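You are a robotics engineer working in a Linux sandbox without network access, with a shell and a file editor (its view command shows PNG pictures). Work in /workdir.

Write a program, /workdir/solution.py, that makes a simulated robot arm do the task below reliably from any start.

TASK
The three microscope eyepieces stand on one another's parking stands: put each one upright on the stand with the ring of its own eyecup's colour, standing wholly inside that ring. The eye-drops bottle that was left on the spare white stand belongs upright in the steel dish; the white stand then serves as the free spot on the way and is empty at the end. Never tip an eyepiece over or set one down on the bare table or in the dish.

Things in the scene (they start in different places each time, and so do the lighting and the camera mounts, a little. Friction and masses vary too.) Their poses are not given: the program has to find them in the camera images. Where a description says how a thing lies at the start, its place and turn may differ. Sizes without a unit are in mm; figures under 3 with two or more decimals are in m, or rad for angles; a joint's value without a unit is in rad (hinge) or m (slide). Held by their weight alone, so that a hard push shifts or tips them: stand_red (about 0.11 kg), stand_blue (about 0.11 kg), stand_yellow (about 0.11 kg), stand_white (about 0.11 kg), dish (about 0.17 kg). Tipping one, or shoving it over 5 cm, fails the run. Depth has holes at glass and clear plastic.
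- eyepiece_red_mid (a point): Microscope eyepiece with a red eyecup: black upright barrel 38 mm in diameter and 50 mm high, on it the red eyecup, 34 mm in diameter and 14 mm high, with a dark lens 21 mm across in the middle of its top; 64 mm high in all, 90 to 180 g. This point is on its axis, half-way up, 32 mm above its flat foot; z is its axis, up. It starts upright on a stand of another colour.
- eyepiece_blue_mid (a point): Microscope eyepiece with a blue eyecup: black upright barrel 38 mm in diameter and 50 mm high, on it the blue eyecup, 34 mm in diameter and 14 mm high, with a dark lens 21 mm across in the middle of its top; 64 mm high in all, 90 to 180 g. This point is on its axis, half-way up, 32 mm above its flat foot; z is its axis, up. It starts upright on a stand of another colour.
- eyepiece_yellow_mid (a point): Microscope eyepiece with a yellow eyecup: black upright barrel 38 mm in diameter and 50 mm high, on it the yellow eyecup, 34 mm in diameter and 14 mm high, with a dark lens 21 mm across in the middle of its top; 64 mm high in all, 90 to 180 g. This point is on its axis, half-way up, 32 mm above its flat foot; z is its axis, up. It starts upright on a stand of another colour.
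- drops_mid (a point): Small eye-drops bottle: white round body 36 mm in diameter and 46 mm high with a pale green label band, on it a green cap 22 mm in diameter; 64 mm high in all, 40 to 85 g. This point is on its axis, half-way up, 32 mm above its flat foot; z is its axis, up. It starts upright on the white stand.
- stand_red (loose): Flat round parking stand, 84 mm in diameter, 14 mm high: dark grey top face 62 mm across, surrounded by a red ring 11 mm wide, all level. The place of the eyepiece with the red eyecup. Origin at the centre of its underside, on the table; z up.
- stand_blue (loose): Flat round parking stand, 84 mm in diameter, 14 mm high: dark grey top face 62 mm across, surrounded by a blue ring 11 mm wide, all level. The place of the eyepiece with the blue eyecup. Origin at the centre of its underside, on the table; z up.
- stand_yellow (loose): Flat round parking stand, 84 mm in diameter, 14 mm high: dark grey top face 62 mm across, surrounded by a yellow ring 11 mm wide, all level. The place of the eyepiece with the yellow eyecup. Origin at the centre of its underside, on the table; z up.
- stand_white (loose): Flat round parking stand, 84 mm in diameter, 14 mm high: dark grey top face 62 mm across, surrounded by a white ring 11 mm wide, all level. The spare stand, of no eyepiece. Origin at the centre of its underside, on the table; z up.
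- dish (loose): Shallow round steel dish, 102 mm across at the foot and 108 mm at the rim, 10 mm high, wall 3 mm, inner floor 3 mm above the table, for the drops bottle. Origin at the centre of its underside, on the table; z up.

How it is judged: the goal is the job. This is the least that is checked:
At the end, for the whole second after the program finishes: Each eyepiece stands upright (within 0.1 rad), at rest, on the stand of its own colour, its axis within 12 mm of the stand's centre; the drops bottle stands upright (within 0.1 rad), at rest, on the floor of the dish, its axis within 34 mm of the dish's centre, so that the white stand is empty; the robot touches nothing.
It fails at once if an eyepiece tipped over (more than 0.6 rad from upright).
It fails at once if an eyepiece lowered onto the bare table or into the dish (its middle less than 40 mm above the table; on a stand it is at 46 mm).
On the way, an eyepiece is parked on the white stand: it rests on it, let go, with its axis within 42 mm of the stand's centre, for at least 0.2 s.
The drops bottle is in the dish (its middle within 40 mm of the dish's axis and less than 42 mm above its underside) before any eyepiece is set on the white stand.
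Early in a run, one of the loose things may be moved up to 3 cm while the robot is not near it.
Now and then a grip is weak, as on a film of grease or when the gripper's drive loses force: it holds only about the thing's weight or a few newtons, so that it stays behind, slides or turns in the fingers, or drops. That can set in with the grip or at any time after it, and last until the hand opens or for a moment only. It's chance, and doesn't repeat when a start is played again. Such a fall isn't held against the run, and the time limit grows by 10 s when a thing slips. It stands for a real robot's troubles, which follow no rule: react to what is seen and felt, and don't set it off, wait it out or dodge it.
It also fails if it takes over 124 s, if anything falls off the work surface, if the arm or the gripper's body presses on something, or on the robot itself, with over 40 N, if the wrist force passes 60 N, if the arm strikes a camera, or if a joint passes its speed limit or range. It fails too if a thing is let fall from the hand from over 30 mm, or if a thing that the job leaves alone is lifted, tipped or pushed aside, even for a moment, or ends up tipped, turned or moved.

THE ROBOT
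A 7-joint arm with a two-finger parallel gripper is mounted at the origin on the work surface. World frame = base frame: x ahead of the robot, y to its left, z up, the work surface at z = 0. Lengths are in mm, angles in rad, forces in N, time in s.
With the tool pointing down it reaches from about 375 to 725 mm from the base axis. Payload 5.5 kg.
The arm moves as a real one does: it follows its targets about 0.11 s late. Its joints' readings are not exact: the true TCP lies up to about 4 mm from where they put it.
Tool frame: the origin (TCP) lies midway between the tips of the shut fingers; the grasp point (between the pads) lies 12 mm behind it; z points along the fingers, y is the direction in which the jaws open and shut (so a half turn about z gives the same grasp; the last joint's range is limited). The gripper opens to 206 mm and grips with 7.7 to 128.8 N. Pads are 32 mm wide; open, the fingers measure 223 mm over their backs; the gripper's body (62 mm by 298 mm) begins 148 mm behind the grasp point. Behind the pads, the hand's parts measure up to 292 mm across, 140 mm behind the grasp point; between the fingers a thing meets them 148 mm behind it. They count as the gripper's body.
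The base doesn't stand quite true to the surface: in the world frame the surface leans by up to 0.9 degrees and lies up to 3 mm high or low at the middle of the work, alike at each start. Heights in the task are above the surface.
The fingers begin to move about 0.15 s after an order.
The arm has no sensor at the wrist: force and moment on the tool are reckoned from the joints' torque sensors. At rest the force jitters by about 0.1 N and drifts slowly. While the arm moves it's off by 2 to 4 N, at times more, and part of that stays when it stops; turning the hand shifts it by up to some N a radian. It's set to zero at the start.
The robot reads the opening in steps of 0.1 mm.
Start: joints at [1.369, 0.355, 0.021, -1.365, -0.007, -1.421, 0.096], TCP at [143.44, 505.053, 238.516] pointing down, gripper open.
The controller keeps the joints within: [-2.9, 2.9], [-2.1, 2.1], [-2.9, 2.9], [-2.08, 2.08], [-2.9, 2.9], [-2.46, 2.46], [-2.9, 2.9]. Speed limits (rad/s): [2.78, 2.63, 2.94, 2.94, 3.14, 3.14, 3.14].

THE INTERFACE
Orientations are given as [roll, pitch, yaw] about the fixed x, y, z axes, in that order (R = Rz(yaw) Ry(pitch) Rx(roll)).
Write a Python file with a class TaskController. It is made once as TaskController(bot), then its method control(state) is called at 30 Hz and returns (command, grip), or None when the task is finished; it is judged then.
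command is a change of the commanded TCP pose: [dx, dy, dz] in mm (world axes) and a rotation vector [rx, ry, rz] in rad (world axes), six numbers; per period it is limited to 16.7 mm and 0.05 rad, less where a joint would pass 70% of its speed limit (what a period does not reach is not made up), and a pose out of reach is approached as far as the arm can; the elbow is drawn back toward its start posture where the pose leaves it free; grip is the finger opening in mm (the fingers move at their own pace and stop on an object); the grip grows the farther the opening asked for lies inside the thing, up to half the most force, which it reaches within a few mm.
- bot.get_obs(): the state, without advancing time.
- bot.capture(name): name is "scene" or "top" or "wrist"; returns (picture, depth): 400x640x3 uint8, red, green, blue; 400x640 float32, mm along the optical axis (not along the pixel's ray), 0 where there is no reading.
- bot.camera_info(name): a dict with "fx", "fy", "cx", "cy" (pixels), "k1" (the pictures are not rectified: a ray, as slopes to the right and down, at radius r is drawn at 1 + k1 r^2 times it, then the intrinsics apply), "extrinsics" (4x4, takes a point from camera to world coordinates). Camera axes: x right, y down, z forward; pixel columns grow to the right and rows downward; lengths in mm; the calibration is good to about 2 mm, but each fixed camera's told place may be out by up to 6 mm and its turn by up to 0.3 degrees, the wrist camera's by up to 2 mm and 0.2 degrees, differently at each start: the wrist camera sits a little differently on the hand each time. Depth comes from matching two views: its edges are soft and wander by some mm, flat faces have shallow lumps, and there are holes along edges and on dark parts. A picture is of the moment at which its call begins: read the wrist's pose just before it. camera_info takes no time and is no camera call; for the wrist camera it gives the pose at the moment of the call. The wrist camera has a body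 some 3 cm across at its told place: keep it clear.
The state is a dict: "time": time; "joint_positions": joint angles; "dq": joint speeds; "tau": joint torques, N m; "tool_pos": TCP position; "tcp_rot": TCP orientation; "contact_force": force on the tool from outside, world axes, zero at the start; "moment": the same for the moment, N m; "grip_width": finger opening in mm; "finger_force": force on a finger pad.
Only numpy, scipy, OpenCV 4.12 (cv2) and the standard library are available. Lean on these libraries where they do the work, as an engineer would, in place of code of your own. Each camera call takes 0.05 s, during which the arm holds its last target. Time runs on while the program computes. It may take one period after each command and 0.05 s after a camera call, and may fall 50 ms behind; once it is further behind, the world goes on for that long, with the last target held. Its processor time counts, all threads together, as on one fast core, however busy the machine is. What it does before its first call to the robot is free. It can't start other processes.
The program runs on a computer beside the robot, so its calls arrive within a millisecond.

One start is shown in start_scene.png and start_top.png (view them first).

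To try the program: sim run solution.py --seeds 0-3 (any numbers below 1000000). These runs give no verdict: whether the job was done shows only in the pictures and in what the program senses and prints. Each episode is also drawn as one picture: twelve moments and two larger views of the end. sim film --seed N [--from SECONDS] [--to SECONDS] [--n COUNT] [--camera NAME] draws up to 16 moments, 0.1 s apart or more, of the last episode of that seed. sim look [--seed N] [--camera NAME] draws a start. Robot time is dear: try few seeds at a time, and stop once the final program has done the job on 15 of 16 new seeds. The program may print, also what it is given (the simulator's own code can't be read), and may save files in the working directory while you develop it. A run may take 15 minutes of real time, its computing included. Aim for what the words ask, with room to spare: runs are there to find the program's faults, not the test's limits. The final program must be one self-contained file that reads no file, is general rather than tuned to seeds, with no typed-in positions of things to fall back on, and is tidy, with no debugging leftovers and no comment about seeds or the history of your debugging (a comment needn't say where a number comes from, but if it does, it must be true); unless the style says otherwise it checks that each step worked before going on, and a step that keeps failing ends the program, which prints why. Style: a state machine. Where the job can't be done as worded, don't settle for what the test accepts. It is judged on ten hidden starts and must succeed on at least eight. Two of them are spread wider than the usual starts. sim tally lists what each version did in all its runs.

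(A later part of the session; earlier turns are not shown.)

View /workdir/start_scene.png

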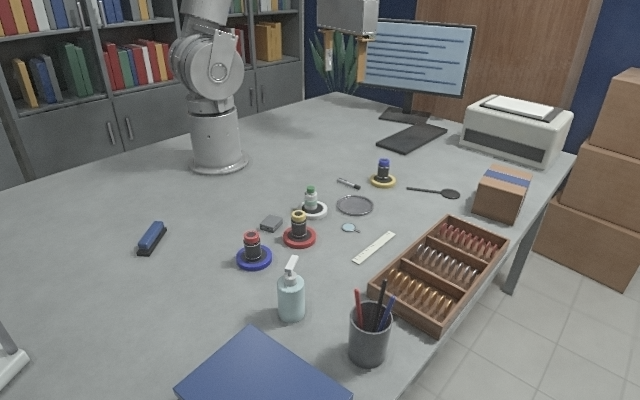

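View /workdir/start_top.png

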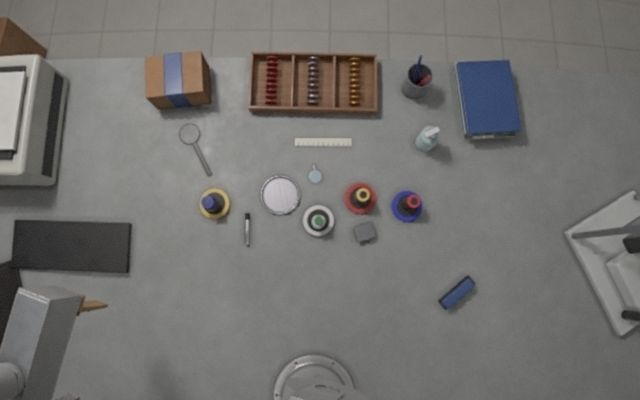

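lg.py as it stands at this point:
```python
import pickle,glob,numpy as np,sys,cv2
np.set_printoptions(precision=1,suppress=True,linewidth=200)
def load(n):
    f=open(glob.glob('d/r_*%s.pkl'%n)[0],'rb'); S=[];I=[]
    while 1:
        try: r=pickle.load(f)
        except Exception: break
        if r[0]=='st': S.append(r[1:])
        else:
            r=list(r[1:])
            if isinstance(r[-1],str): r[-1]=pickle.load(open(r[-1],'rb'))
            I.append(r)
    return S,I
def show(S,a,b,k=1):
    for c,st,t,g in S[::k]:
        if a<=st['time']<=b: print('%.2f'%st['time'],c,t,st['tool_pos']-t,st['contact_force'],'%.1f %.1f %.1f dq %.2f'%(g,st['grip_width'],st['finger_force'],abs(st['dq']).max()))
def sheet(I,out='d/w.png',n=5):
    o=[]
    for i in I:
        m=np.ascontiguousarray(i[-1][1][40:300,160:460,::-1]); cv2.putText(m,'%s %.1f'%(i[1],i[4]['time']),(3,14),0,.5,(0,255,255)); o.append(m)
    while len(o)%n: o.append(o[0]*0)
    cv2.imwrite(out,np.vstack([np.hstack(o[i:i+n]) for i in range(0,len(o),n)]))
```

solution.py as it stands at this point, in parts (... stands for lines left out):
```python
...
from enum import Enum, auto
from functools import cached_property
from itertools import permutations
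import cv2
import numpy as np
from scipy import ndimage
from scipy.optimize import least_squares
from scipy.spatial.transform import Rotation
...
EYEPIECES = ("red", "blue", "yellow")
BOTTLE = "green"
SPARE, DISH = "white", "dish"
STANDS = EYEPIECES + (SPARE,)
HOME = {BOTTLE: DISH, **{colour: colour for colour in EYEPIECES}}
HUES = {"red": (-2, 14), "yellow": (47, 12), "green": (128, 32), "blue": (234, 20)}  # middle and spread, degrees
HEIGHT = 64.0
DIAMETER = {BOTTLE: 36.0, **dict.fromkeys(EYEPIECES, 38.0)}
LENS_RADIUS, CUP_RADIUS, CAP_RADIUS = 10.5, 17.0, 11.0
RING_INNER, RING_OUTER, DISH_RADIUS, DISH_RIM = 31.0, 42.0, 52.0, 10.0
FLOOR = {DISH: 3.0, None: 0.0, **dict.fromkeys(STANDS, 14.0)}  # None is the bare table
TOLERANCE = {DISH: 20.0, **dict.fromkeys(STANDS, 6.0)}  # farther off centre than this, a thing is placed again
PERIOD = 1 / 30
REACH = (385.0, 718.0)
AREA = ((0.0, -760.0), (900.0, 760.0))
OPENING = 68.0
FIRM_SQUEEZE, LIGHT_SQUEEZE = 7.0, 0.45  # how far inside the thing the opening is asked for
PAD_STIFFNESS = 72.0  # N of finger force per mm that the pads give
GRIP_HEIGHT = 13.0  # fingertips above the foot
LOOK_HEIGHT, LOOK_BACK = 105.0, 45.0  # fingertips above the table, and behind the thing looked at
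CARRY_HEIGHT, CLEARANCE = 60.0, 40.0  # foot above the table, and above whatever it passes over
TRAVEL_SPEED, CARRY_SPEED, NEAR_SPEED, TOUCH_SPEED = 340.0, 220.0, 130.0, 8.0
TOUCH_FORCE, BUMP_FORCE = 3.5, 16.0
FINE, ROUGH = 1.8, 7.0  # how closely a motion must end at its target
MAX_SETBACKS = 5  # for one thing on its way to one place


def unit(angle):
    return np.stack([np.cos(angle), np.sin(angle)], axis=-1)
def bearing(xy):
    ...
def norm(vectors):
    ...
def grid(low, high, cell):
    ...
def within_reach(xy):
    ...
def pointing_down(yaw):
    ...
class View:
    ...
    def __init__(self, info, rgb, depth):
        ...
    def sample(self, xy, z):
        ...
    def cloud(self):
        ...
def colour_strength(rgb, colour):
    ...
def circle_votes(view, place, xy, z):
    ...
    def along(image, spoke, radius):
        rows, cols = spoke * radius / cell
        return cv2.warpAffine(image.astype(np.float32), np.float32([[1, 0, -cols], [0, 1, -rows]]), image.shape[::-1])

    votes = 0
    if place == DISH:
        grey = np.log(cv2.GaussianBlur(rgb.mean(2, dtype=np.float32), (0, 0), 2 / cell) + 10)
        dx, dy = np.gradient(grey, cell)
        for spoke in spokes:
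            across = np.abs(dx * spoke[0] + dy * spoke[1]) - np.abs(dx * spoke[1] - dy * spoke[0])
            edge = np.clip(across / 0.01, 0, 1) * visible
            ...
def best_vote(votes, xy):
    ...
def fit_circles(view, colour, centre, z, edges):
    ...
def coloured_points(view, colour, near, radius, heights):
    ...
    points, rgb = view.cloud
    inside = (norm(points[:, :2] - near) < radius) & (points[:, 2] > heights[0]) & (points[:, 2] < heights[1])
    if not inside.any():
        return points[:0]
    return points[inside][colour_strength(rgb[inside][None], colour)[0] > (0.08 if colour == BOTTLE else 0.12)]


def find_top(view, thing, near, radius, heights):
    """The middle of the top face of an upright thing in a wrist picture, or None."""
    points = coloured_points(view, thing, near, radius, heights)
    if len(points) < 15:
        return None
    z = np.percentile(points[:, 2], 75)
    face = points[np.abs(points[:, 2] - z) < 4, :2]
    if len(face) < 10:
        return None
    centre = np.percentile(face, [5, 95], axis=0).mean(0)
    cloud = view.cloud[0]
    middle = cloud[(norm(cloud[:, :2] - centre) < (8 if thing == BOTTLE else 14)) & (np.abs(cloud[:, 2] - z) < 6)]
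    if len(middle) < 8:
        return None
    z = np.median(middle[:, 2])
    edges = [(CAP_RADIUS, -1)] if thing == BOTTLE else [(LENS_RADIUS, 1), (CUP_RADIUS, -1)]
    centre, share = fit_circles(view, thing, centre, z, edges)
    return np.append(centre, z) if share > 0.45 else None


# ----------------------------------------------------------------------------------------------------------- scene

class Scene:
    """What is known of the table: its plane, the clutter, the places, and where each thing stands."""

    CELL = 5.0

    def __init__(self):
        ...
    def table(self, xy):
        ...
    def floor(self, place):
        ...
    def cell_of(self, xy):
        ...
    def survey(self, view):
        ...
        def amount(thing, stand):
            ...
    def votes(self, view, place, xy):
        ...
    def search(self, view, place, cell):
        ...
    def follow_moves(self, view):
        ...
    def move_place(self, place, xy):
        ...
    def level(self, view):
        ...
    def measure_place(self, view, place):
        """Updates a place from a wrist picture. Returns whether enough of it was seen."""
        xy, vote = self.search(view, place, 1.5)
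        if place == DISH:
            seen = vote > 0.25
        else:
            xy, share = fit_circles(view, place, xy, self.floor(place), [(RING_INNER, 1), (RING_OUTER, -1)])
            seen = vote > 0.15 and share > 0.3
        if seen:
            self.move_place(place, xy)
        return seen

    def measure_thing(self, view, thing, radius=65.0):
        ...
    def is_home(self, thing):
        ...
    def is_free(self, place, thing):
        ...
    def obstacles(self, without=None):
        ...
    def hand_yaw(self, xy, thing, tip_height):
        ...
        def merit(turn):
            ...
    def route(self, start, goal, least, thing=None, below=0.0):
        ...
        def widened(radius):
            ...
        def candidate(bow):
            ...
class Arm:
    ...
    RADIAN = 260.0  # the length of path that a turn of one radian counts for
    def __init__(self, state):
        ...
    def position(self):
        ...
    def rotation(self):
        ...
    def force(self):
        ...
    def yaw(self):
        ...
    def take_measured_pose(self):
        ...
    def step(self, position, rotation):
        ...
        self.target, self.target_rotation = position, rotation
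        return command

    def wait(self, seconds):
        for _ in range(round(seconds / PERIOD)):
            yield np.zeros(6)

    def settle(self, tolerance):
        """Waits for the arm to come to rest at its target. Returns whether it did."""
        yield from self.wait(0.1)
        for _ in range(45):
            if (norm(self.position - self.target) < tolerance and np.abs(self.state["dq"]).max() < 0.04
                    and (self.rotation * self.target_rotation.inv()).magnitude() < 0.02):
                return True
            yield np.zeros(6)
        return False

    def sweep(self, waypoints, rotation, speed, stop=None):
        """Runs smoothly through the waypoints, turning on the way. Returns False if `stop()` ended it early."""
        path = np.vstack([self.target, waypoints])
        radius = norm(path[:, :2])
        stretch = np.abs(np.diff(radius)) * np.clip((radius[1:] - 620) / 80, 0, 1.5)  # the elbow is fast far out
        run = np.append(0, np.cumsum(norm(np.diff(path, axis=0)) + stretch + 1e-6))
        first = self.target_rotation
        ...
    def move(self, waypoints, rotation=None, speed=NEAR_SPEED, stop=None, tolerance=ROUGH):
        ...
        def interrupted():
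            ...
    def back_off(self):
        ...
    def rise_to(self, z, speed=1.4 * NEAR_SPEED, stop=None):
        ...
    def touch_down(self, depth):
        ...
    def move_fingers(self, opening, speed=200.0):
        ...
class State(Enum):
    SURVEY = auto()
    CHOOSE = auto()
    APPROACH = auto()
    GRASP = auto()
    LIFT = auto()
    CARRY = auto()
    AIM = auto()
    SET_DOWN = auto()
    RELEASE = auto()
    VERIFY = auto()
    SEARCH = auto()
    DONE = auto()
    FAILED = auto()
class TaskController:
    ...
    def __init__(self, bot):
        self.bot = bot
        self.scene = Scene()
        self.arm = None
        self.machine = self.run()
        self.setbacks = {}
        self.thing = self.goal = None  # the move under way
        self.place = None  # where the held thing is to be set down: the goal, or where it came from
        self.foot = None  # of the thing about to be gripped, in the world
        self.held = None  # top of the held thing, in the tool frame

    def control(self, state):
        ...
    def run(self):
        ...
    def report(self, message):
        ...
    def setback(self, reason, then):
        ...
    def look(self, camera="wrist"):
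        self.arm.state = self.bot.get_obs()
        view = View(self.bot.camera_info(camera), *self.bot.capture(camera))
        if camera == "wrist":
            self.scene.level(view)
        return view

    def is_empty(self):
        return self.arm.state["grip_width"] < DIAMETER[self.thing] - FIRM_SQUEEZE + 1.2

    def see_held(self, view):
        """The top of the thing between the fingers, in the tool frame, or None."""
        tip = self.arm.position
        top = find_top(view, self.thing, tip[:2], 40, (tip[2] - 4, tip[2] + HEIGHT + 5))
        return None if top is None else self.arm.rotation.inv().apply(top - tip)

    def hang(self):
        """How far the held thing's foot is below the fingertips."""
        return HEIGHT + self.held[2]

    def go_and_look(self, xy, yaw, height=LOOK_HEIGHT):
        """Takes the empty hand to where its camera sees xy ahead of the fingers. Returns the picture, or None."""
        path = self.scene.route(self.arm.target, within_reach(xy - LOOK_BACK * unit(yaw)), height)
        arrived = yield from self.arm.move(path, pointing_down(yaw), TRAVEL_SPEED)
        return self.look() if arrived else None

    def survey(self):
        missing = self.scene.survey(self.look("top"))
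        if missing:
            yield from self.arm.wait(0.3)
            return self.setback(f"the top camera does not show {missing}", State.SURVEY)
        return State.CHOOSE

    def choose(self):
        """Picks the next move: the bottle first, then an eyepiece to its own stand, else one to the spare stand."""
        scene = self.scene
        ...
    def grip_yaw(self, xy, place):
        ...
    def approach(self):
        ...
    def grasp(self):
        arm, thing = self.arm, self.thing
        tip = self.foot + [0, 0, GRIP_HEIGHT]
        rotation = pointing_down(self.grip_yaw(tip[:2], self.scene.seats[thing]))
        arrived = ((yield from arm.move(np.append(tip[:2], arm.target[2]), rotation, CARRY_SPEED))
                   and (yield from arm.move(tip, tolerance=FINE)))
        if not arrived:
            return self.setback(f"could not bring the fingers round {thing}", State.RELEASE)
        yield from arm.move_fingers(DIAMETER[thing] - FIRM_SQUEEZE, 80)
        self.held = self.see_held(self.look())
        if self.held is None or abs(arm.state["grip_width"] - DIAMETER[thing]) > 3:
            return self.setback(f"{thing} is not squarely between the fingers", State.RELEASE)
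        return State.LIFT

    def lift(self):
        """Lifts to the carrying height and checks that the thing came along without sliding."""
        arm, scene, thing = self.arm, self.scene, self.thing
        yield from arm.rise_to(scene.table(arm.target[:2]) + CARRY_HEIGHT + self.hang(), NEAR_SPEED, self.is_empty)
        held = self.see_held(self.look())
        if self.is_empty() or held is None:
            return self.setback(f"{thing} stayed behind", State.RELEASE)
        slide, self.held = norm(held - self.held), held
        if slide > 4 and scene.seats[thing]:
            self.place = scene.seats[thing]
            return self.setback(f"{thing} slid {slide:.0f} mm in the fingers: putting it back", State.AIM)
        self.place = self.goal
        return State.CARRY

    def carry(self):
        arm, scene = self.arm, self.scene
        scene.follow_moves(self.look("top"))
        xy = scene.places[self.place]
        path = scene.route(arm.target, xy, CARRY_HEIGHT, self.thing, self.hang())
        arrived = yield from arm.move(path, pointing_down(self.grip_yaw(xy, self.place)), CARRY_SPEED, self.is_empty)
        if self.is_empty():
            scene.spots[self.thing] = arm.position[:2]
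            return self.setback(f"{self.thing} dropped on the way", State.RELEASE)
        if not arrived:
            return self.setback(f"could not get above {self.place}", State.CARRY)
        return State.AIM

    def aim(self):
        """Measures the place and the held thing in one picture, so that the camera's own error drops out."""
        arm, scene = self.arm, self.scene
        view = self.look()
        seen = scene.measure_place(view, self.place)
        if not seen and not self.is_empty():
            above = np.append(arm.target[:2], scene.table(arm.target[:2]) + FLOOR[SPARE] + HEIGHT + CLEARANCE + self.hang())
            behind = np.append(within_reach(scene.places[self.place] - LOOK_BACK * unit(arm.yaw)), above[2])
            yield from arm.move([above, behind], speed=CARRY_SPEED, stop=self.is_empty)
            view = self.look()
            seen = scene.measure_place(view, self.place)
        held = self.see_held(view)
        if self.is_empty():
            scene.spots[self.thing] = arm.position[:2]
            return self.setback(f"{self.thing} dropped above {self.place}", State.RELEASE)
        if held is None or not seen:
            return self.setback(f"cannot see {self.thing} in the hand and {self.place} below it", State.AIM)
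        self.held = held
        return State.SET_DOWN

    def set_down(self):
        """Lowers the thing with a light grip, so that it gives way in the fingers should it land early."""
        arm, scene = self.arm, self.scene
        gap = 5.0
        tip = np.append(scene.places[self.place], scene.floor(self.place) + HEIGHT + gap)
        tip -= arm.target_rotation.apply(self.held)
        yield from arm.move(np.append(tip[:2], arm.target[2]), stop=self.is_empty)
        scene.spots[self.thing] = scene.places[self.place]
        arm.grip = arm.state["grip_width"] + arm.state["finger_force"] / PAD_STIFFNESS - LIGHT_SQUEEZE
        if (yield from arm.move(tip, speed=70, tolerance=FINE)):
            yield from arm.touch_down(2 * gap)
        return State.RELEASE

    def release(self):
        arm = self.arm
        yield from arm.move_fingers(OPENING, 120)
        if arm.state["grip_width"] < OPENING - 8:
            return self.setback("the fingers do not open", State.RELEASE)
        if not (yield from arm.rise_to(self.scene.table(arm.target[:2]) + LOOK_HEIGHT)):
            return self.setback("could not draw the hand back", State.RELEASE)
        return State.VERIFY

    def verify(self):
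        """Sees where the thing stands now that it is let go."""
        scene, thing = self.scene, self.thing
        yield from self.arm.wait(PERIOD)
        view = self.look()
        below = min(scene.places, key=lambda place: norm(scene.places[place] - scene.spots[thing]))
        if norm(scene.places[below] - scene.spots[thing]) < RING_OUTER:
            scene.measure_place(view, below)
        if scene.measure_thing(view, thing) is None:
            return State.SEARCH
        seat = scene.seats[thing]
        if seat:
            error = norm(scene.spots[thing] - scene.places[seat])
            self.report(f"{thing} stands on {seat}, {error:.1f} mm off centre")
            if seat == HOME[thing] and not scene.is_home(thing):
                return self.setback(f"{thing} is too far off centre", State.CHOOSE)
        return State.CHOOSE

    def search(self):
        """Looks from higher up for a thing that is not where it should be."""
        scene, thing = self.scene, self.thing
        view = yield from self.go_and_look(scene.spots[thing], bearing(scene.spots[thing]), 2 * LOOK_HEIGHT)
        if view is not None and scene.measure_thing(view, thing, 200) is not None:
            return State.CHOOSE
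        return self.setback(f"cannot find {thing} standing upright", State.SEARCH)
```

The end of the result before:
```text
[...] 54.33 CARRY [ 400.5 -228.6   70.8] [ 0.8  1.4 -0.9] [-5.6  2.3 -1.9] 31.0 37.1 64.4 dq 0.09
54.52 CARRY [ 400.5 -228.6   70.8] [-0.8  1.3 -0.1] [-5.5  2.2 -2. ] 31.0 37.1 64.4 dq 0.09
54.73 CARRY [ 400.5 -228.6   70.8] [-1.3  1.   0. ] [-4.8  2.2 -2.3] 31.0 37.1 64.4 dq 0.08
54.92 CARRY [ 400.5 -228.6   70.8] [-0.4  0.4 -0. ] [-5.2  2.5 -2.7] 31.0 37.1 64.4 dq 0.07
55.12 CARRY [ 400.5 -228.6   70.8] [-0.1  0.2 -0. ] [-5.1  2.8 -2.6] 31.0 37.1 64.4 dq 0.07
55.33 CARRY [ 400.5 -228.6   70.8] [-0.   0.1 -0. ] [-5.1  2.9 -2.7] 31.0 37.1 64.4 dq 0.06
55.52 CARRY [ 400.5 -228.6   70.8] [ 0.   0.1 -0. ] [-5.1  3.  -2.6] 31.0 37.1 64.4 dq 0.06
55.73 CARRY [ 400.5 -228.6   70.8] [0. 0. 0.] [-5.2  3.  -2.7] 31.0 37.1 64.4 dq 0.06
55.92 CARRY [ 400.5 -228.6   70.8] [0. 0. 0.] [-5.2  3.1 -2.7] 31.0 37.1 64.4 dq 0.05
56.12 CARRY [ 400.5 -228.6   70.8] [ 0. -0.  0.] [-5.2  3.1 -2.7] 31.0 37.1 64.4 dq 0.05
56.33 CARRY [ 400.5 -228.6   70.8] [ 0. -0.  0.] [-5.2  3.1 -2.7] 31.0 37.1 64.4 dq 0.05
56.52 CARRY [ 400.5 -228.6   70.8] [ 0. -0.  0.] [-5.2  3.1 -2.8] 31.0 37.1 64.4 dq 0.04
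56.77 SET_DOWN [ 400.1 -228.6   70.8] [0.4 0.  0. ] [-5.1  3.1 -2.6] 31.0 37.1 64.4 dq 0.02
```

```bash
cd /workdir; cat > t4.py <<'E'
from solution import *
from lg import *
np.set_printoptions(precision=2)
for f in sorted(glob.glob('d/r_*.pkl')):
  S,I=load(f[-12:-4]); sc=Scene(); sc.survey(View(*I[0][-1])); T=[];V=[]
  for c,cur,th,pl,st,d in I:
    if c!='wrist': continue
    v=View(*d); tip=st['tool_pos']; R=Rotation.from_euler('xyz',st['tcp_rot']); sc.level(v)
    if cur in('GRASP','LIFT','AIM'):
        t=find_top(v,th,tip[:2],40,(tip[2]-4,tip[2]+69)); P=v.cloud[0]; P=P[np.linalg.norm(P-t,axis=1)<(7.5 if th==BOTTLE else 13)]
        Q=R.inv().apply(P-t); w=np.linalg.lstsq(np.c_[Q[:,:2],np.ones(len(Q))],Q[:,2],rcond=None)[0]; T.append(w[0])
    if cur=='AIM':
        xy=grid(tip[:2]-115,tip[:2]+115,1.5); vo=sc.votes(v,pl,xy)*(norm(xy-tip[:2])<52); c,b=best_vote(vo,xy); c2,b2=best_vote(vo*(norm(xy-c)>15),xy)
        sh=0 if pl==DISH else fit_circles(v,pl,c,sc.floor(pl),[(31,1),(42,-1)])[1]
        V.append('%s %.2f/%.2f sh %.2f d%.0f'%(pl,b,b2,sh,norm(c-tip[:2])))
  print(np.array(T)); print(V)
E
python3 t4.py
```

```text
[ 0.01 -0.02  0.02  0.01  0.02  0.   -0.01  0.01  0.    0.02  0.03  0.01  0.01  0.01  0.02]
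['dish 0.61/0.51 sh 0.00 d23', 'white 0.51/0.27 sh 0.52 d3', 'blue 0.52/0.15 sh 0.55 d3', 'yellow 0.53/0.14 sh 0.53 d1', 'red 0.50/0.14 sh 0.53 d2']
[-0.01  0.   -0.01  0.01  0.01  0.    0.01  0.02  0.01  0.    0.01  0.01  0.    0.   -0.  ]
['dish 0.56/0.50 sh 0.00 d6', 'white 0.54/0.29 sh 0.53 d4', 'yellow 0.54/0.17 sh 0.53 d4', 'red 0.54/0.15 sh 0.55 d2', 'blue 0.52/0.14 sh 0.53 d3']
[ 0.   -0.01 -0.02  0.01  0.01  0.01 -0.   -0.    0.01  0.01  0.    0.   -0.    0.    0.01]
['dish 0.63/0.52 sh 0.00 d17', 'white 0.52/0.28 sh 0.55 d2', 'yellow 0.53/0.14 sh 0.53 d2', 'red 0.54/0.15 sh 0.55 d1', 'blue 0.53/0.14 sh 0.55 d2']
[ 0.02  0.02  0.    0.   -0.   -0.    0.01  0.    0.    0.02  0.02  0.01  0.01  0.01 -0.01]
['dish 0.64/0.51 sh 0.00 d9', 'white 0.51/0.25 sh 0.52 d2', 'yellow 0.52/0.14 sh 0.53 d3', 'red 0.52/0.14 sh 0.55 d4', 'blue 0.49/0.14 sh 0.53 d2']
```

```bash
cd /workdir; cat > t5.py <<'E'
from lg import *
src=open('solution.py').read()
o=[]
for th_ in ('0.01','0.03','0.06'):
 exec(src.replace('across / 0.01','across / '+th_)); row=[]
 for f in sorted(glob.glob('d/r_*.pkl')):
  S,I=load(f[-12:-4]); sc=Scene(); sc.survey(View(*I[0][-1])); T=[];V=[]
  for c,cur,th,pl,st,d in I:
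    if c!='wrist': continue
    v=View(*d); tip=st['tool_pos']; sc.level(v)
    if cur in('AIM','VERIFY'):
        xy=grid(tip[:2]-115,tip[:2]+115,1.5); vo=sc.votes(v,DISH,xy)*(norm(xy-tip[:2])<52); c,b=best_vote(vo,xy); c2,b2=best_vote(vo*(norm(xy-c)>15),xy)
        if pl==DISH: V.append('%s %.2f/%.2f'%(c,b,b2)); row.append(np.clip(vo*400,0,255).astype('u1')[:153,:153])
  print(th_,V)
 o.append(np.hstack(row))
cv2.imwrite('d/z.png',np.vstack(o))
E
python3 t5.py
```

```text
0.01 ['[ 715.  -212.5] 0.61/0.51', '[ 714.3 -213.3] 0.82/0.61']
0.01 ['[480.5 144. ] 0.56/0.50', '[471.1 142.8] 0.75/0.63']
0.01 ['[ 546.6 -189.5] 0.63/0.52', '[ 548.3 -188.5] 0.83/0.60']
0.01 ['[649.1 159.3] 0.64/0.51', '[653.6 159.3] 0.81/0.59']
0.03 ['[ 713.5 -212.5] 0.46/0.33', '[ 712.8 -213.3] 0.69/0.40']
0.03 ['[479. 144.] 0.45/0.35', '[472.6 142.8] 0.60/0.38']
0.03 ['[ 548.1 -188. ] 0.55/0.35', '[ 549.8 -187. ] 0.72/0.40']
0.03 ['[650.6 159.3] 0.54/0.34', '[650.6 160.8] 0.71/0.38']
0.06 ['[ 713.5 -212.5] 0.29/0.19', '[ 712.8 -213.3] 0.51/0.25']
0.06 ['[477.5 142.5] 0.31/0.23', '[475.6 142.8] 0.40/0.23']
0.06 ['[ 548.1 -188. ] 0.44/0.24', '[ 549.8 -187. ] 0.55/0.26']
0.06 ['[650.6 159.3] 0.42/0.21', '[652.1 160.8] 0.57/0.24']
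```

```bash
cd /workdir; python3 - <<'E'
s=open('solution.py').read()
def rep(a,b):
    global s
    assert s.count(a)==1,(a,s.count(a)); s=s.replace(a,b)
def between(a,b,new):
    global s
    i=s.index(a); j=s.index(b,i) if b else len(s); s=s[:i]+new+s[j:]
rep('''        dx, dy = np.gradient(grey, cell)
''','''        dx, dy = np.gradient(grey, cell)
        contrast = 12 / view.origin[2]  # a nearer camera draws edges sharper
''')
rep("across / 0.01","across / contrast")
rep("7.0, 0.45","7.0, 0.52")
rep("CARRY_HEIGHT, CLEARANCE = 60.0, 40.0","CARRY_HEIGHT, CLEARANCE = 70.0, 40.0")
between("def find_top","# ----------------------------------------------------------------------------------------------------------- scene",'''def top_face(view, thing, points):
    """The middle of a thing's top face, given coloured points of it, or None if they are no such face."""
    z = np.percentile(points[:, 2], 75, method="nearest")
    centre = np.percentile(points[np.abs(points[:, 2] - z) < 7, :2], [5, 95], axis=0).mean(0)
    middle = face_points(view, thing, np.append(centre, z))
    if len(middle) < 8:
        return None
    z = np.median(middle[:, 2])
    edges = [(CAP_RADIUS, -1)] if thing == BOTTLE else [(LENS_RADIUS, 1), (CUP_RADIUS, -1)]
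    centre, share = fit_circles(view, thing, centre, z, edges)
    return np.append(centre, z) if share > 0.55 else None


def face_points(view, thing, top):
    points = view.cloud[0]
    return points[norm(points - top) < (CAP_RADIUS if thing == BOTTLE else CUP_RADIUS) - 3]


def find_top(view, thing, near, radius, heights):
    """The middle of the top face of a roughly upright thing in a wrist picture, or None. Tries the nearest first."""
    points = coloured_points(view, thing, near, radius, heights)
    for _ in range(12):
        if len(points) < 15:
            break
        patch = norm(points[:, :2] - points[norm(points[:, :2] - near).argmin(), :2]) < 2 * CUP_RADIUS + 8
        top = top_face(view, thing, points[patch]) if patch.sum() >= 15 else None
        if top is not None:
            return top
        points = points[~patch]
    return None


''')
rep("seen = vote > 0.25","seen = vote > 0.3")
between("    def settle(self","    def sweep",'''    def settle(self, tolerance):
        """Waits for the arm to come to rest at its target. Returns whether it did."""
        yield from self.wait(0.1)
        for _ in range(45):
            before = self.position
            yield np.zeros(6)
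            if (norm(self.position - self.target) < tolerance and norm(self.position - before) < 12 * PERIOD
                    and (self.rotation * self.target_rotation.inv()).magnitude() < 0.02):
                return True
        return False

''')
rep('''        self.held = None  # top of the held thing, in the tool frame
''','''        self.held = None  # top of the held thing, in the tool frame
        self.lean = 0.0  # of the held thing, about the tool's y axis
''')
between("    def is_empty","    def hang",'''    def is_empty(self):
        return self.arm.state["grip_width"] < DIAMETER[self.thing] - FIRM_SQUEEZE + 1.2

    def slip_alarm(self):
        """A test for whether the fingers have closed further since now, as they do when the thing slides out."""
        width = self.arm.state["grip_width"]
        return lambda: self.is_empty() or self.arm.state["grip_width"] < width - 2

    def measure_held(self, view):
        """Updates how the thing sits between the fingers. Returns whether it was seen there."""
        tip, to_tool = self.arm.position, self.arm.rotation.inv()
        top = find_top(view, self.thing, tip[:2], 45, (tip[2] - 4, tip[2] + HEIGHT + 5))
        if top is None or self.is_empty():
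            return False
        self.held = to_tool.apply(top - tip)
        face = to_tool.apply(face_points(view, self.thing, top) - top)
        self.lean = -np.polyfit(face[:, 0], face[:, 2], 1)[0] if len(face) > 20 else 0.0
        return True

    def dropped(self):
        self.scene.spots[self.thing], self.scene.seats[self.thing] = self.arm.position[:2], None
        return self.setback(f"{self.thing} slipped out of the fingers", State.RELEASE)

''')
between("        yield from arm.move_fingers(DIAMETER[thing] - FIRM_SQUEEZE, 80)","    def verify",'''        yield from arm.move_fingers(DIAMETER[thing] - FIRM_SQUEEZE, 80)
        if not self.measure_held(self.look()) or abs(arm.state["grip_width"] - DIAMETER[thing]) > 3:
            return self.setback(f"{thing} is not squarely between the fingers", State.RELEASE)
        if arm.state["finger_force"] < GRIP_FORCE:
            return self.setback(f"the grip on {thing} is weak", State.RELEASE)
        return State.LIFT

    def lift(self):
        """Lifts to the carrying height and checks that the thing came along without sliding."""
        arm, scene, thing = self.arm, self.scene, self.thing
        gripped = self.held
        scene.follow_moves(self.look("top"))
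        yield from arm.rise_to(scene.table(arm.target[:2]) + CARRY_HEIGHT + self.hang(), NEAR_SPEED, self.slip_alarm())
        if not self.measure_held(self.look()):
            if self.is_empty():
                return self.dropped()
            yield from arm.move(self.foot + [0, 0, GRIP_HEIGHT + 5], speed=40)
            return self.setback(f"lost sight of {thing} between the fingers", State.RELEASE)
        slide = norm(self.held - gripped)
        if (slide > 4 or arm.state["finger_force"] < GRIP_FORCE) and scene.seats[thing]:
            self.place = scene.seats[thing]
            return self.setback(f"{thing} is not held well (it slid {slide:.0f} mm): putting it back", State.AIM)
        self.place = self.goal
        return State.CARRY

    def carry_to(self, xy, rotation, height=CARRY_HEIGHT):
        path = self.scene.route(self.arm.target, xy, height, self.thing, self.hang())
        return (yield from self.arm.move(path, rotation, CARRY_SPEED, self.slip_alarm()))

    def carry(self):
        xy = self.scene.places[self.place]
        if (yield from self.carry_to(xy, pointing_down(self.grip_yaw(xy, self.place)))):
            return State.AIM
        self.measure_held(self.look())
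        if self.is_empty():
            return self.dropped()
        return self.setback(f"stopped short of {self.place} with {self.thing} still in the hand", State.CARRY)

    def aim(self):
        """Measures the place and the held thing in one picture, so that the camera's own error drops out."""
        arm, scene = self.arm, self.scene
        view = self.look()
        seen = scene.measure_place(view, self.place)
        held = self.measure_held(view)
        if held and not (seen and norm(scene.places[self.place] - arm.position[:2]) < 25):
            behind = within_reach(scene.places[self.place] - LOOK_BACK * unit(arm.yaw))  # the hand hides less there
            yield from self.carry_to(behind, arm.target_rotation)
            view = self.look()
            seen = scene.measure_place(view, self.place)
            held = self.measure_held(view)
        if self.is_empty():
            return self.dropped()
        if not (held and seen):
            yield from arm.wait(0.2)
            return self.setback(f"cannot see {self.thing if seen else self.place} well enough to set down", State.AIM)
        return State.SET_DOWN

    def set_down(self):
        """Lowers the thing with a light grip, so that it gives way in the fingers instead of pressing hard."""
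        arm, scene = self.arm, self.scene
        gap = 5.0
        rotation = arm.target_rotation
        if abs(self.lean) > 0.08:
            rotation = pointing_down(arm.yaw) * Rotation.from_rotvec([0, -self.lean, 0])
        tip = np.append(scene.places[self.place], scene.floor(self.place) + HEIGHT + gap) - rotation.apply(self.held)
        above = np.append(tip[:2], max(arm.target[2], tip[2]))
        arrived = yield from arm.move(above, rotation, stop=self.slip_alarm())
        if self.is_empty():
            return self.dropped()
        if not arrived:
            return self.setback(f"could not line {self.thing} up over {self.place}", State.AIM)
        scene.spots[self.thing] = scene.places[self.place]
        arm.grip = arm.state["grip_width"] + arm.state["finger_force"] / PAD_STIFFNESS - LIGHT_SQUEEZE
        if (yield from arm.move(tip, speed=70, tolerance=FINE)):
            yield from arm.touch_down(2 * gap)
        return State.RELEASE

    def release(self):
        """Opens and draws back. A hand that has lost its thing rises first, lest the fingers sweep it over."""
        arm = self.arm
        clear = self.scene.table(arm.target[:2]) + LOOK_HEIGHT
        if self.is_empty():
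            yield from arm.rise_to(clear)
        yield from arm.move_fingers(OPENING, 120)
        if arm.state["grip_width"] < OPENING - 8:
            return self.setback("the fingers do not open", State.RELEASE)
        if not (yield from arm.rise_to(clear)):
            return self.setback("could not draw the hand back", State.RELEASE)
        return State.VERIFY

''')
rep("TOUCH_FORCE, BUMP_FORCE = 3.5, 16.0","TOUCH_FORCE, BUMP_FORCE, GRIP_FORCE = 3.5, 16.0, 30.0")
between("    def search(self):\n        \"\"\"Looks from",None,'''    def search(self):
        """Looks from higher up, and from a new side each time, for a thing that is not where it should be."""
        scene, thing = self.scene, self.thing
        for turn in (0, np.pi / 2, -np.pi / 2):
            view = yield from self.go_and_look(scene.spots[thing], bearing(scene.spots[thing]) + turn, 1.8 * LOOK_HEIGHT)
            if view is not None and scene.measure_thing(view, thing, 200) is not None:
                return State.CHOOSE
        self.report(f"giving up: {thing} is not standing upright anywhere near where it was last")
        return State.FAILED
''')
open('solution.py','w').write(s)
E
cat > inj.py <<'E'
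exec(open('/workdir/dev.py').read())
_D=TaskController
class TaskController(_D):
    """fault injection: slackens the fingers at chosen moments"""
    def __init__(s,bot):
        super().__init__(bot); s.rng=np.random.default_rng(time.time_ns()%2**31); s.prev=None; s.plan=None; s.left=3; s.seen=set()
    def control(s,st):
        r=super().control(st)
        if r is None: return r
        t=st['time']
        if s.cur=='LIFT' and s.prev!='LIFT' and s.left and (s.thing,s.goal) not in s.seen:
            s.seen.add((s.thing,s.goal)); s.left-=1
            s.plan=dict(t=t+s.rng.choice([s.rng.uniform(0,1.2),s.rng.uniform(1.5,3.2),s.rng.uniform(1.5,3.2)]),d=s.rng.choice([.07,.1,.5]),w=DIAMETER[s.thing]+.15,on=0)
        s.prev=s.cur; p=s.plan
        if p and p['t']<=t<p['t']+p['d'] and s.cur in('LIFT','CARRY','AIM','SET_DOWN'):
            if not p['on']: p['on']=1; s.report('INJECT %s %.2f'%(s.cur,p['d']))
            return r[0],p['w']
        return r
E
rm d/r_* d/i_*; sim run inj.py --seeds 4-7
```

```text
seed 4: ran (75.9 s, 0.35 s of it while the program computed)
  peaks (forces smoothed over 0.04 s; joint_speed as a share of its limit): {'wrist_N': 20.18, 'joint_speed': 0.35}
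  printed:
    d/r_1799225035277736163.pkl
       0.4 s  green: white -> dish
       6.3 s  INJECT LIFT 0.10
       6.4 s     LIFT held [  0.6   1.2 -50.6] w 35.1 f 64.4
       9.9 s     AIM held [  0.3   1.5 -27.4] w 34.7 f 64.4
      13.8 s  green stands on dish, 2.3 mm off centre
      13.9 s  yellow: red -> white
      20.1 s     LIFT held [  0.6   1.2 -50.4] w 37.1 f 64.4
      21.4 s     AIM held [  0.7   1.2 -50.4] w 37.1 f 64.4
      22.2 s  INJECT SET_DOWN 0.50
      24.8 s  yellow stands on white, 1.3 mm off centre
      24.9 s  red: blue -> red
      30.3 s  red is not held well (it slid 0 mm): putting it back
      30.3 s     LIFT held [  0.6   1.4 -50.9] w 37.4 f 27.6
      30.4 s     AIM held [  0.5   1.4 -50.8] w 37.6 f 23.6
      30.5 s  INJECT SET_DOWN 0.10
      33.3 s  red stands on blue, 1.0 mm off centre
      33.4 s  red: blue -> red
      37.7 s     LIFT held [  1.4   1.3 -51.8] w 37.1 f 64.4
      39.6 s     AIM held [  1.4   1.3 -51.8] w 37.1 f 64.4
      43.6 s  red stands on red, 1.2 mm off centre
      43.7 s  blue: yellow -> blue
      49.1 s     LIFT held [  1.4   1.2 -51.3] w 37.1 f 64.4
      50.8 s     AIM held [  1.4   1.2 -51.3] w 37.1 f 64.4
      54.7 s  blue stands on blue, 0.5 mm off centre
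      54.8 s  yellow: white -> yellow
      60.2 s  yellow is not held well (it slid 0 mm): putting it back
      60.2 s     LIFT held [  0.2   1.4 -49.6] w 37.6 f 22.6
      60.3 s     AIM held [  0.1   1.4 -49.6] w 37.6 f 22.6
      64.2 s  yellow stands on white, 1.1 mm off centre
      64.3 s  yellow: white -> yellow
      68.7 s     LIFT held [  1.8   1.2 -51.7] w 37.1 f 64.4
      70.5 s     AIM held [  1.4   1.2 -51.7] w 37.1 f 64.4
      74.5 s  yellow stands on yellow, 0.9 mm off centre
      74.5 s  DONE
seed 5: ran (79.8 s, 0.35 s of it while the program computed)
  peaks (forces smoothed over 0.04 s; joint_speed as a share of its limit): {'wrist_N': 21.29, 'joint_speed': 0.38}
  printed:
    d/r_1799225035274637231.pkl
       0.4 s  green: white -> dish
       7.6 s     LIFT held [  0.8   1.7 -50.8] w 35.1 f 64.4
       8.7 s  INJECT CARRY 0.10
      10.2 s     AIM held [  0.9   1.7 -47. ] w 35.5 f 23.6
      14.4 s  green stands on dish, 2.6 mm off centre
      14.5 s  yellow: red -> white
      20.0 s  INJECT LIFT 0.10
      20.2 s  yellow is not held well (it slid 0 mm): putting it back
      20.2 s     LIFT held [  0.3   1.7 -51.5] w 37.9 f 2.3
      20.2 s     AIM held [  0.1   1.9 -45.8] w 38.1 f 0.0
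      23.9 s  yellow stands on red, 1.6 mm off centre
      23.9 s  yellow: red -> white
      28.3 s     LIFT held [  1.5   1.7 -51.6] w 37.1 f 64.4
      29.9 s     AIM held [  1.6   1.8 -51.5] w 37.1 f 64.4
      33.8 s  yellow stands on white, 0.7 mm off centre
      33.9 s  red: blue -> red
      39.2 s     LIFT held [  0.4   1.7 -50.6] w 37.1 f 64.4
      40.7 s  INJECT CARRY 0.50
      41.4 s     AIM held [ 0.6 20.9  1. ] w 34.1 f 0.5
      41.6 s  red slipped out of the fingers
      43.1 s  red stands on red, 35.5 mm off centre
      43.1 s  red is too far off centre
      43.2 s  red: red -> red
      47.6 s     LIFT held [  0.4   1.7 -50.9] w 37.1 f 64.4
      48.4 s     AIM held [  0.5   1.7 -50.9] w 37.1 f 64.4
      52.2 s  red stands on red, 1.0 mm off centre
      52.3 s  blue: yellow -> blue
      58.6 s     LIFT held [  0.3   1.6 -50.2] w 37.1 f 64.4
      61.3 s     AIM held [  0.    1.7 -50.1] w 37.1 f 64.4
      65.2 s  blue stands on blue, 0.7 mm off centre
      65.3 s  yellow: white -> yellow
      70.8 s     LIFT held [  0.6   1.8 -51.3] w 37.1 f 64.4
      74.5 s     AIM held [  0.5   1.8 -51.4] w 37.1 f 64.4
      78.4 s  yellow stands on yellow, 2.2 mm off centre
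      78.5 s  DONE
seed 6: ran (23.67 s, 0.37 s of it while the program computed)
  peaks (forces smoothed over 0.04 s; joint_speed as a share of its limit): {'wrist_N': 6.04, 'joint_speed': 0.76}
  printed:
    d/r_1799225035191162221.pkl
       0.5 s  green: white -> dish
       7.3 s     LIFT held [  0.4   1.7 -51.2] w 35.1 f 64.4
       9.3 s  INJECT CARRY 0.50
      10.1 s  green slipped out of the fingers
      10.1 s     AIM held [  0.4   1.7 -51.2] w 29.2 f 0.0
      22.4 s  giving up: green is not standing upright anywhere near where it was last
      22.4 s  FAILED
seed 7: ran (79.98 s, 0.33 s of it while the program computed)
  peaks (forces smoothed over 0.04 s; joint_speed as a share of its limit): {'wrist_N': 21.82, 'joint_speed': 0.36}
  printed:
    d/r_1799225035233531181.pkl
       0.4 s  green: white -> dish
       7.2 s  green is not held well (it slid 0 mm): putting it back
       7.2 s     LIFT held [  1.    0.9 -51.9] w 35.7 f 7.6
       7.2 s     AIM held [  1.    0.9 -51.7] w 35.7 f 7.6
       8.7 s  INJECT SET_DOWN 0.07
      10.6 s  green stands on white, 1.0 mm off centre
      10.7 s  green: white -> dish
      14.9 s     LIFT held [  2.    0.7 -51.5] w 35.1 f 64.4
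      17.8 s     AIM held [  2.    1.  -51.7] w 35.1 f 64.4
      21.8 s  green stands on dish, 1.7 mm off centre
      21.9 s  red: blue -> white
      27.3 s  INJECT LIFT 0.07
      27.6 s     LIFT held [  0.4   0.9 -51.2] w 37.1 f 64.4
      28.9 s     AIM held [  0.5   0.9 -51.2] w 37.1 f 64.4
      32.7 s  red stands on white, 1.1 mm off centre
      32.8 s  blue: yellow -> blue
      38.3 s  blue is not held well (it slid 1 mm): putting it back
      38.3 s     LIFT held [  0.9   1.  -51.2] w 37.8 f 7.1
      38.3 s     AIM held [  0.9   1.  -45.6] w 37.2 f 65.2
      40.4 s  INJECT SET_DOWN 0.07
      42.1 s  blue stands on yellow, 1.4 mm off centre
      42.1 s  blue: yellow -> blue
      47.1 s     LIFT held [  1.7   0.8 -52.5] w 37.1 f 64.4
      48.9 s     AIM held [  1.7   0.8 -52.5] w 37.1 f 64.4
      52.7 s  blue stands on blue, 1.1 mm off centre
      52.8 s  yellow: red -> yellow
      58.4 s     LIFT held [  0.    0.7 -50.3] w 37.1 f 64.4
      61.7 s     AIM held [  0.1   0.7 -50.3] w 37.1 f 64.4
      65.7 s  yellow stands on yellow, 0.6 mm off centre
      65.8 s  red: white -> red
      71.4 s     LIFT held [  1.6   0.7 -51.5] w 37.1 f 64.4
      74.8 s     AIM held [  1.8   0.8 -51.4] w 37.1 f 64.4
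      78.5 s  red stands on red, 0.9 mm off centre
      78.6 s  DONE
seed 4 drawn, picture: /workdir/pics/film_20_4.png
seed 5 drawn, picture: /workdir/pics/film_20_5.png
seed 6 drawn, picture: /workdir/pics/film_20_6.png
seed 7 drawn, picture: /workdir/pics/film_20_7.png
4 run
```

```bash
cd /workdir; sim film --seed 6 --from 9.2 --to 10.8 --n 12 --camera wrist; python3 - <<'E'
from lg import *
import itertools
for n in ('6163','7231','2221','1181'):
    S,I=load(n); print(n)
    t0=0
    for k,g in itertools.groupby(S,key=lambda r:(r[3]<32 and r[0] in('LIFT','CARRY','AIM','SET_DOWN') and r[1]['finger_force']<60)):
        g=list(g)
        if k: print('  ',g[0][0],'%.2f-%.2f'%(g[0][1]['time'],g[-1][1]['time']),np.array([r[1]['finger_force'] for r in g])[:24])
S,I=load('2221'); show(S,9.2,10.3,2); sheet([i for i in I if i[0]=='wrist'][3:],n=4)
E
```

View /workdir/d/w.png

```text
picture: /workdir/pics/part_0_6.png
6163
   CARRY 6.52-6.65 [ 9.   1.2  0.   0.  29.2]
   LIFT 30.27-30.77 [48.2 27.6 23.1 23.1 23.1 23.1 23.1 23.1 23.1  8.4  0.4  0.  40.7]
   LIFT 60.05-60.68 [38.3 25.7 23.3 22.8 22.6 22.6 22.6 22.6 22.6 22.6 22.6 22.6 22.6 22.6 22.6 22.6 22.6]
7231
   CARRY 8.88-8.98 [19.4  3.2  0.  44.3]
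   CARRY 9.18-10.73 [33.4 25.7 24.1 23.7 23.6 23.6 23.6 23.6 23.6 23.6 23.6 23.6 23.6 23.6 23.6 23.6 23.6 23.6 23.6 23.6 23.6 23.6 23.6 23.6]
   LIFT 20.15-20.18 [20.2  2.3]
   CARRY 40.87-41.58 [21.7  2.8  0.2  0.   0.   0.   0.   0.1  0.1  0.1  0.   0.1  0.   0.   0.   0.1  0.5  1.1  1.1  1.1  1.2]
2221
   CARRY 9.43-10.07 [18.2  2.5  0.1  0.   0.   0.   0.   0.   0.   0.   0.   0.   0.   0.   0.   0.   0.   0.   0.   0. ]
1181
   LIFT 6.82-7.62 [20.2  9.7  8.1  7.7  7.6  7.6  7.6  7.6  7.6  7.6  7.6  7.6  7.6  7.6  7.6  7.6  7.6  7.6  7.6  7.6  7.6  7.6]
   LIFT 26.75-27.55 [15.7 15.3 15.2 15.2 15.2 15.2 15.1 15.1 15.1 15.1 15.1 15.1 15.1 15.1 15.1 15.1 15.1 15.1 15.1 15.1 15.1 15.1 35.1  3.7]
   LIFT 38.20-38.27 [36.  11.4  7.1]
9.20 CARRY [493.9 191.8  78.9] [ 15.9 -21.1  -1.3] [ 1.7 -4.8 -1.5] 29.0 35.1 64.4 dq 0.37
9.27 CARRY [484.4 202.6  78.6] [ 16.7 -20.5  -1.3] [ 2.7 -5.2 -0.7] 29.0 35.1 64.4 dq 0.38
9.33 CARRY [474.4 213.   78.4] [ 17.5 -19.8  -1.3] [ 2.6 -4.9 -1.5] 29.0 35.1 64.4 dq 0.38
9.40 CARRY [464.6 222.7  78.2] [ 17.7 -18.6  -1.3] [ 2.8 -4.3 -1.5] 29.0 35.1 64.4 dq 0.38
9.47 CARRY [455.9 230.8  78. ] [ 16.5 -16.5  -1.3] [ 1.9 -4.2 -1. ] 29.0 36.0 2.5 dq 0.38
9.53 CARRY [449.2 236.7  77.9] [ 13.2 -12.9  -1.3] [ 1.7 -3.1  1.1] 29.0 36.1 0.0 dq 0.36
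9.60 CARRY [445.  240.3  77.8] [ 8.3 -8.2 -1.3] [ 1.6 -2.   0.3] 29.0 36.2 0.0 dq 0.30
9.67 CARRY [443.1 242.   77.8] [ 3.5 -3.5 -1.3] [ 1.4 -2.1  0.3] 29.0 36.2 0.0 dq 0.22
9.73 CARRY [442.6 242.4  77.8] [ 0.1  0.2 -1. ] [ 0.3 -1.9 -0.3] 29.0 36.2 0.0 dq 0.12
9.80 CARRY [442.5 242.5  77.8] [-1.4  2.4 -0.5] [ 0.9 -2.8 -0.2] 29.0 36.2 0.0 dq 0.05
9.87 CARRY [442.5 242.5  77.8] [-1.1  3.1 -0.2] [ 1.1 -2.  -0.1] 29.0 36.2 0.0 dq 0.03
9.93 CARRY [442.5 242.5  77.8] [-0.2  1.7 -0. ] [ 0.4 -1.8 -0.6] 29.0 35.2 0.0 dq 0.06
10.00 CARRY [442.5 242.5  77.8] [ 0.6 -0.3  0.2] [ 1.  -1.2 -0.6] 29.0 30.6 0.0 dq 0.06
10.07 CARRY [442.5 242.5  77.8] [ 0.7 -1.3  0.2] [ 0.9 -0.4 -0.1] 29.0 29.4 0.0 dq 0.05
10.18 RELEASE [442.5 242.5  80. ] [ 0.2 -1.5 -1.9] [ 0.9 -0.5  0.3] 29.0 29.0 0.0 dq 0.02
10.25 RELEASE [442.5 242.5  87.4] [-0.2 -1.1 -9.3] [ 0.8 -1.2 -0.2] 29.0 29.0 0.0 dq 0.02
```

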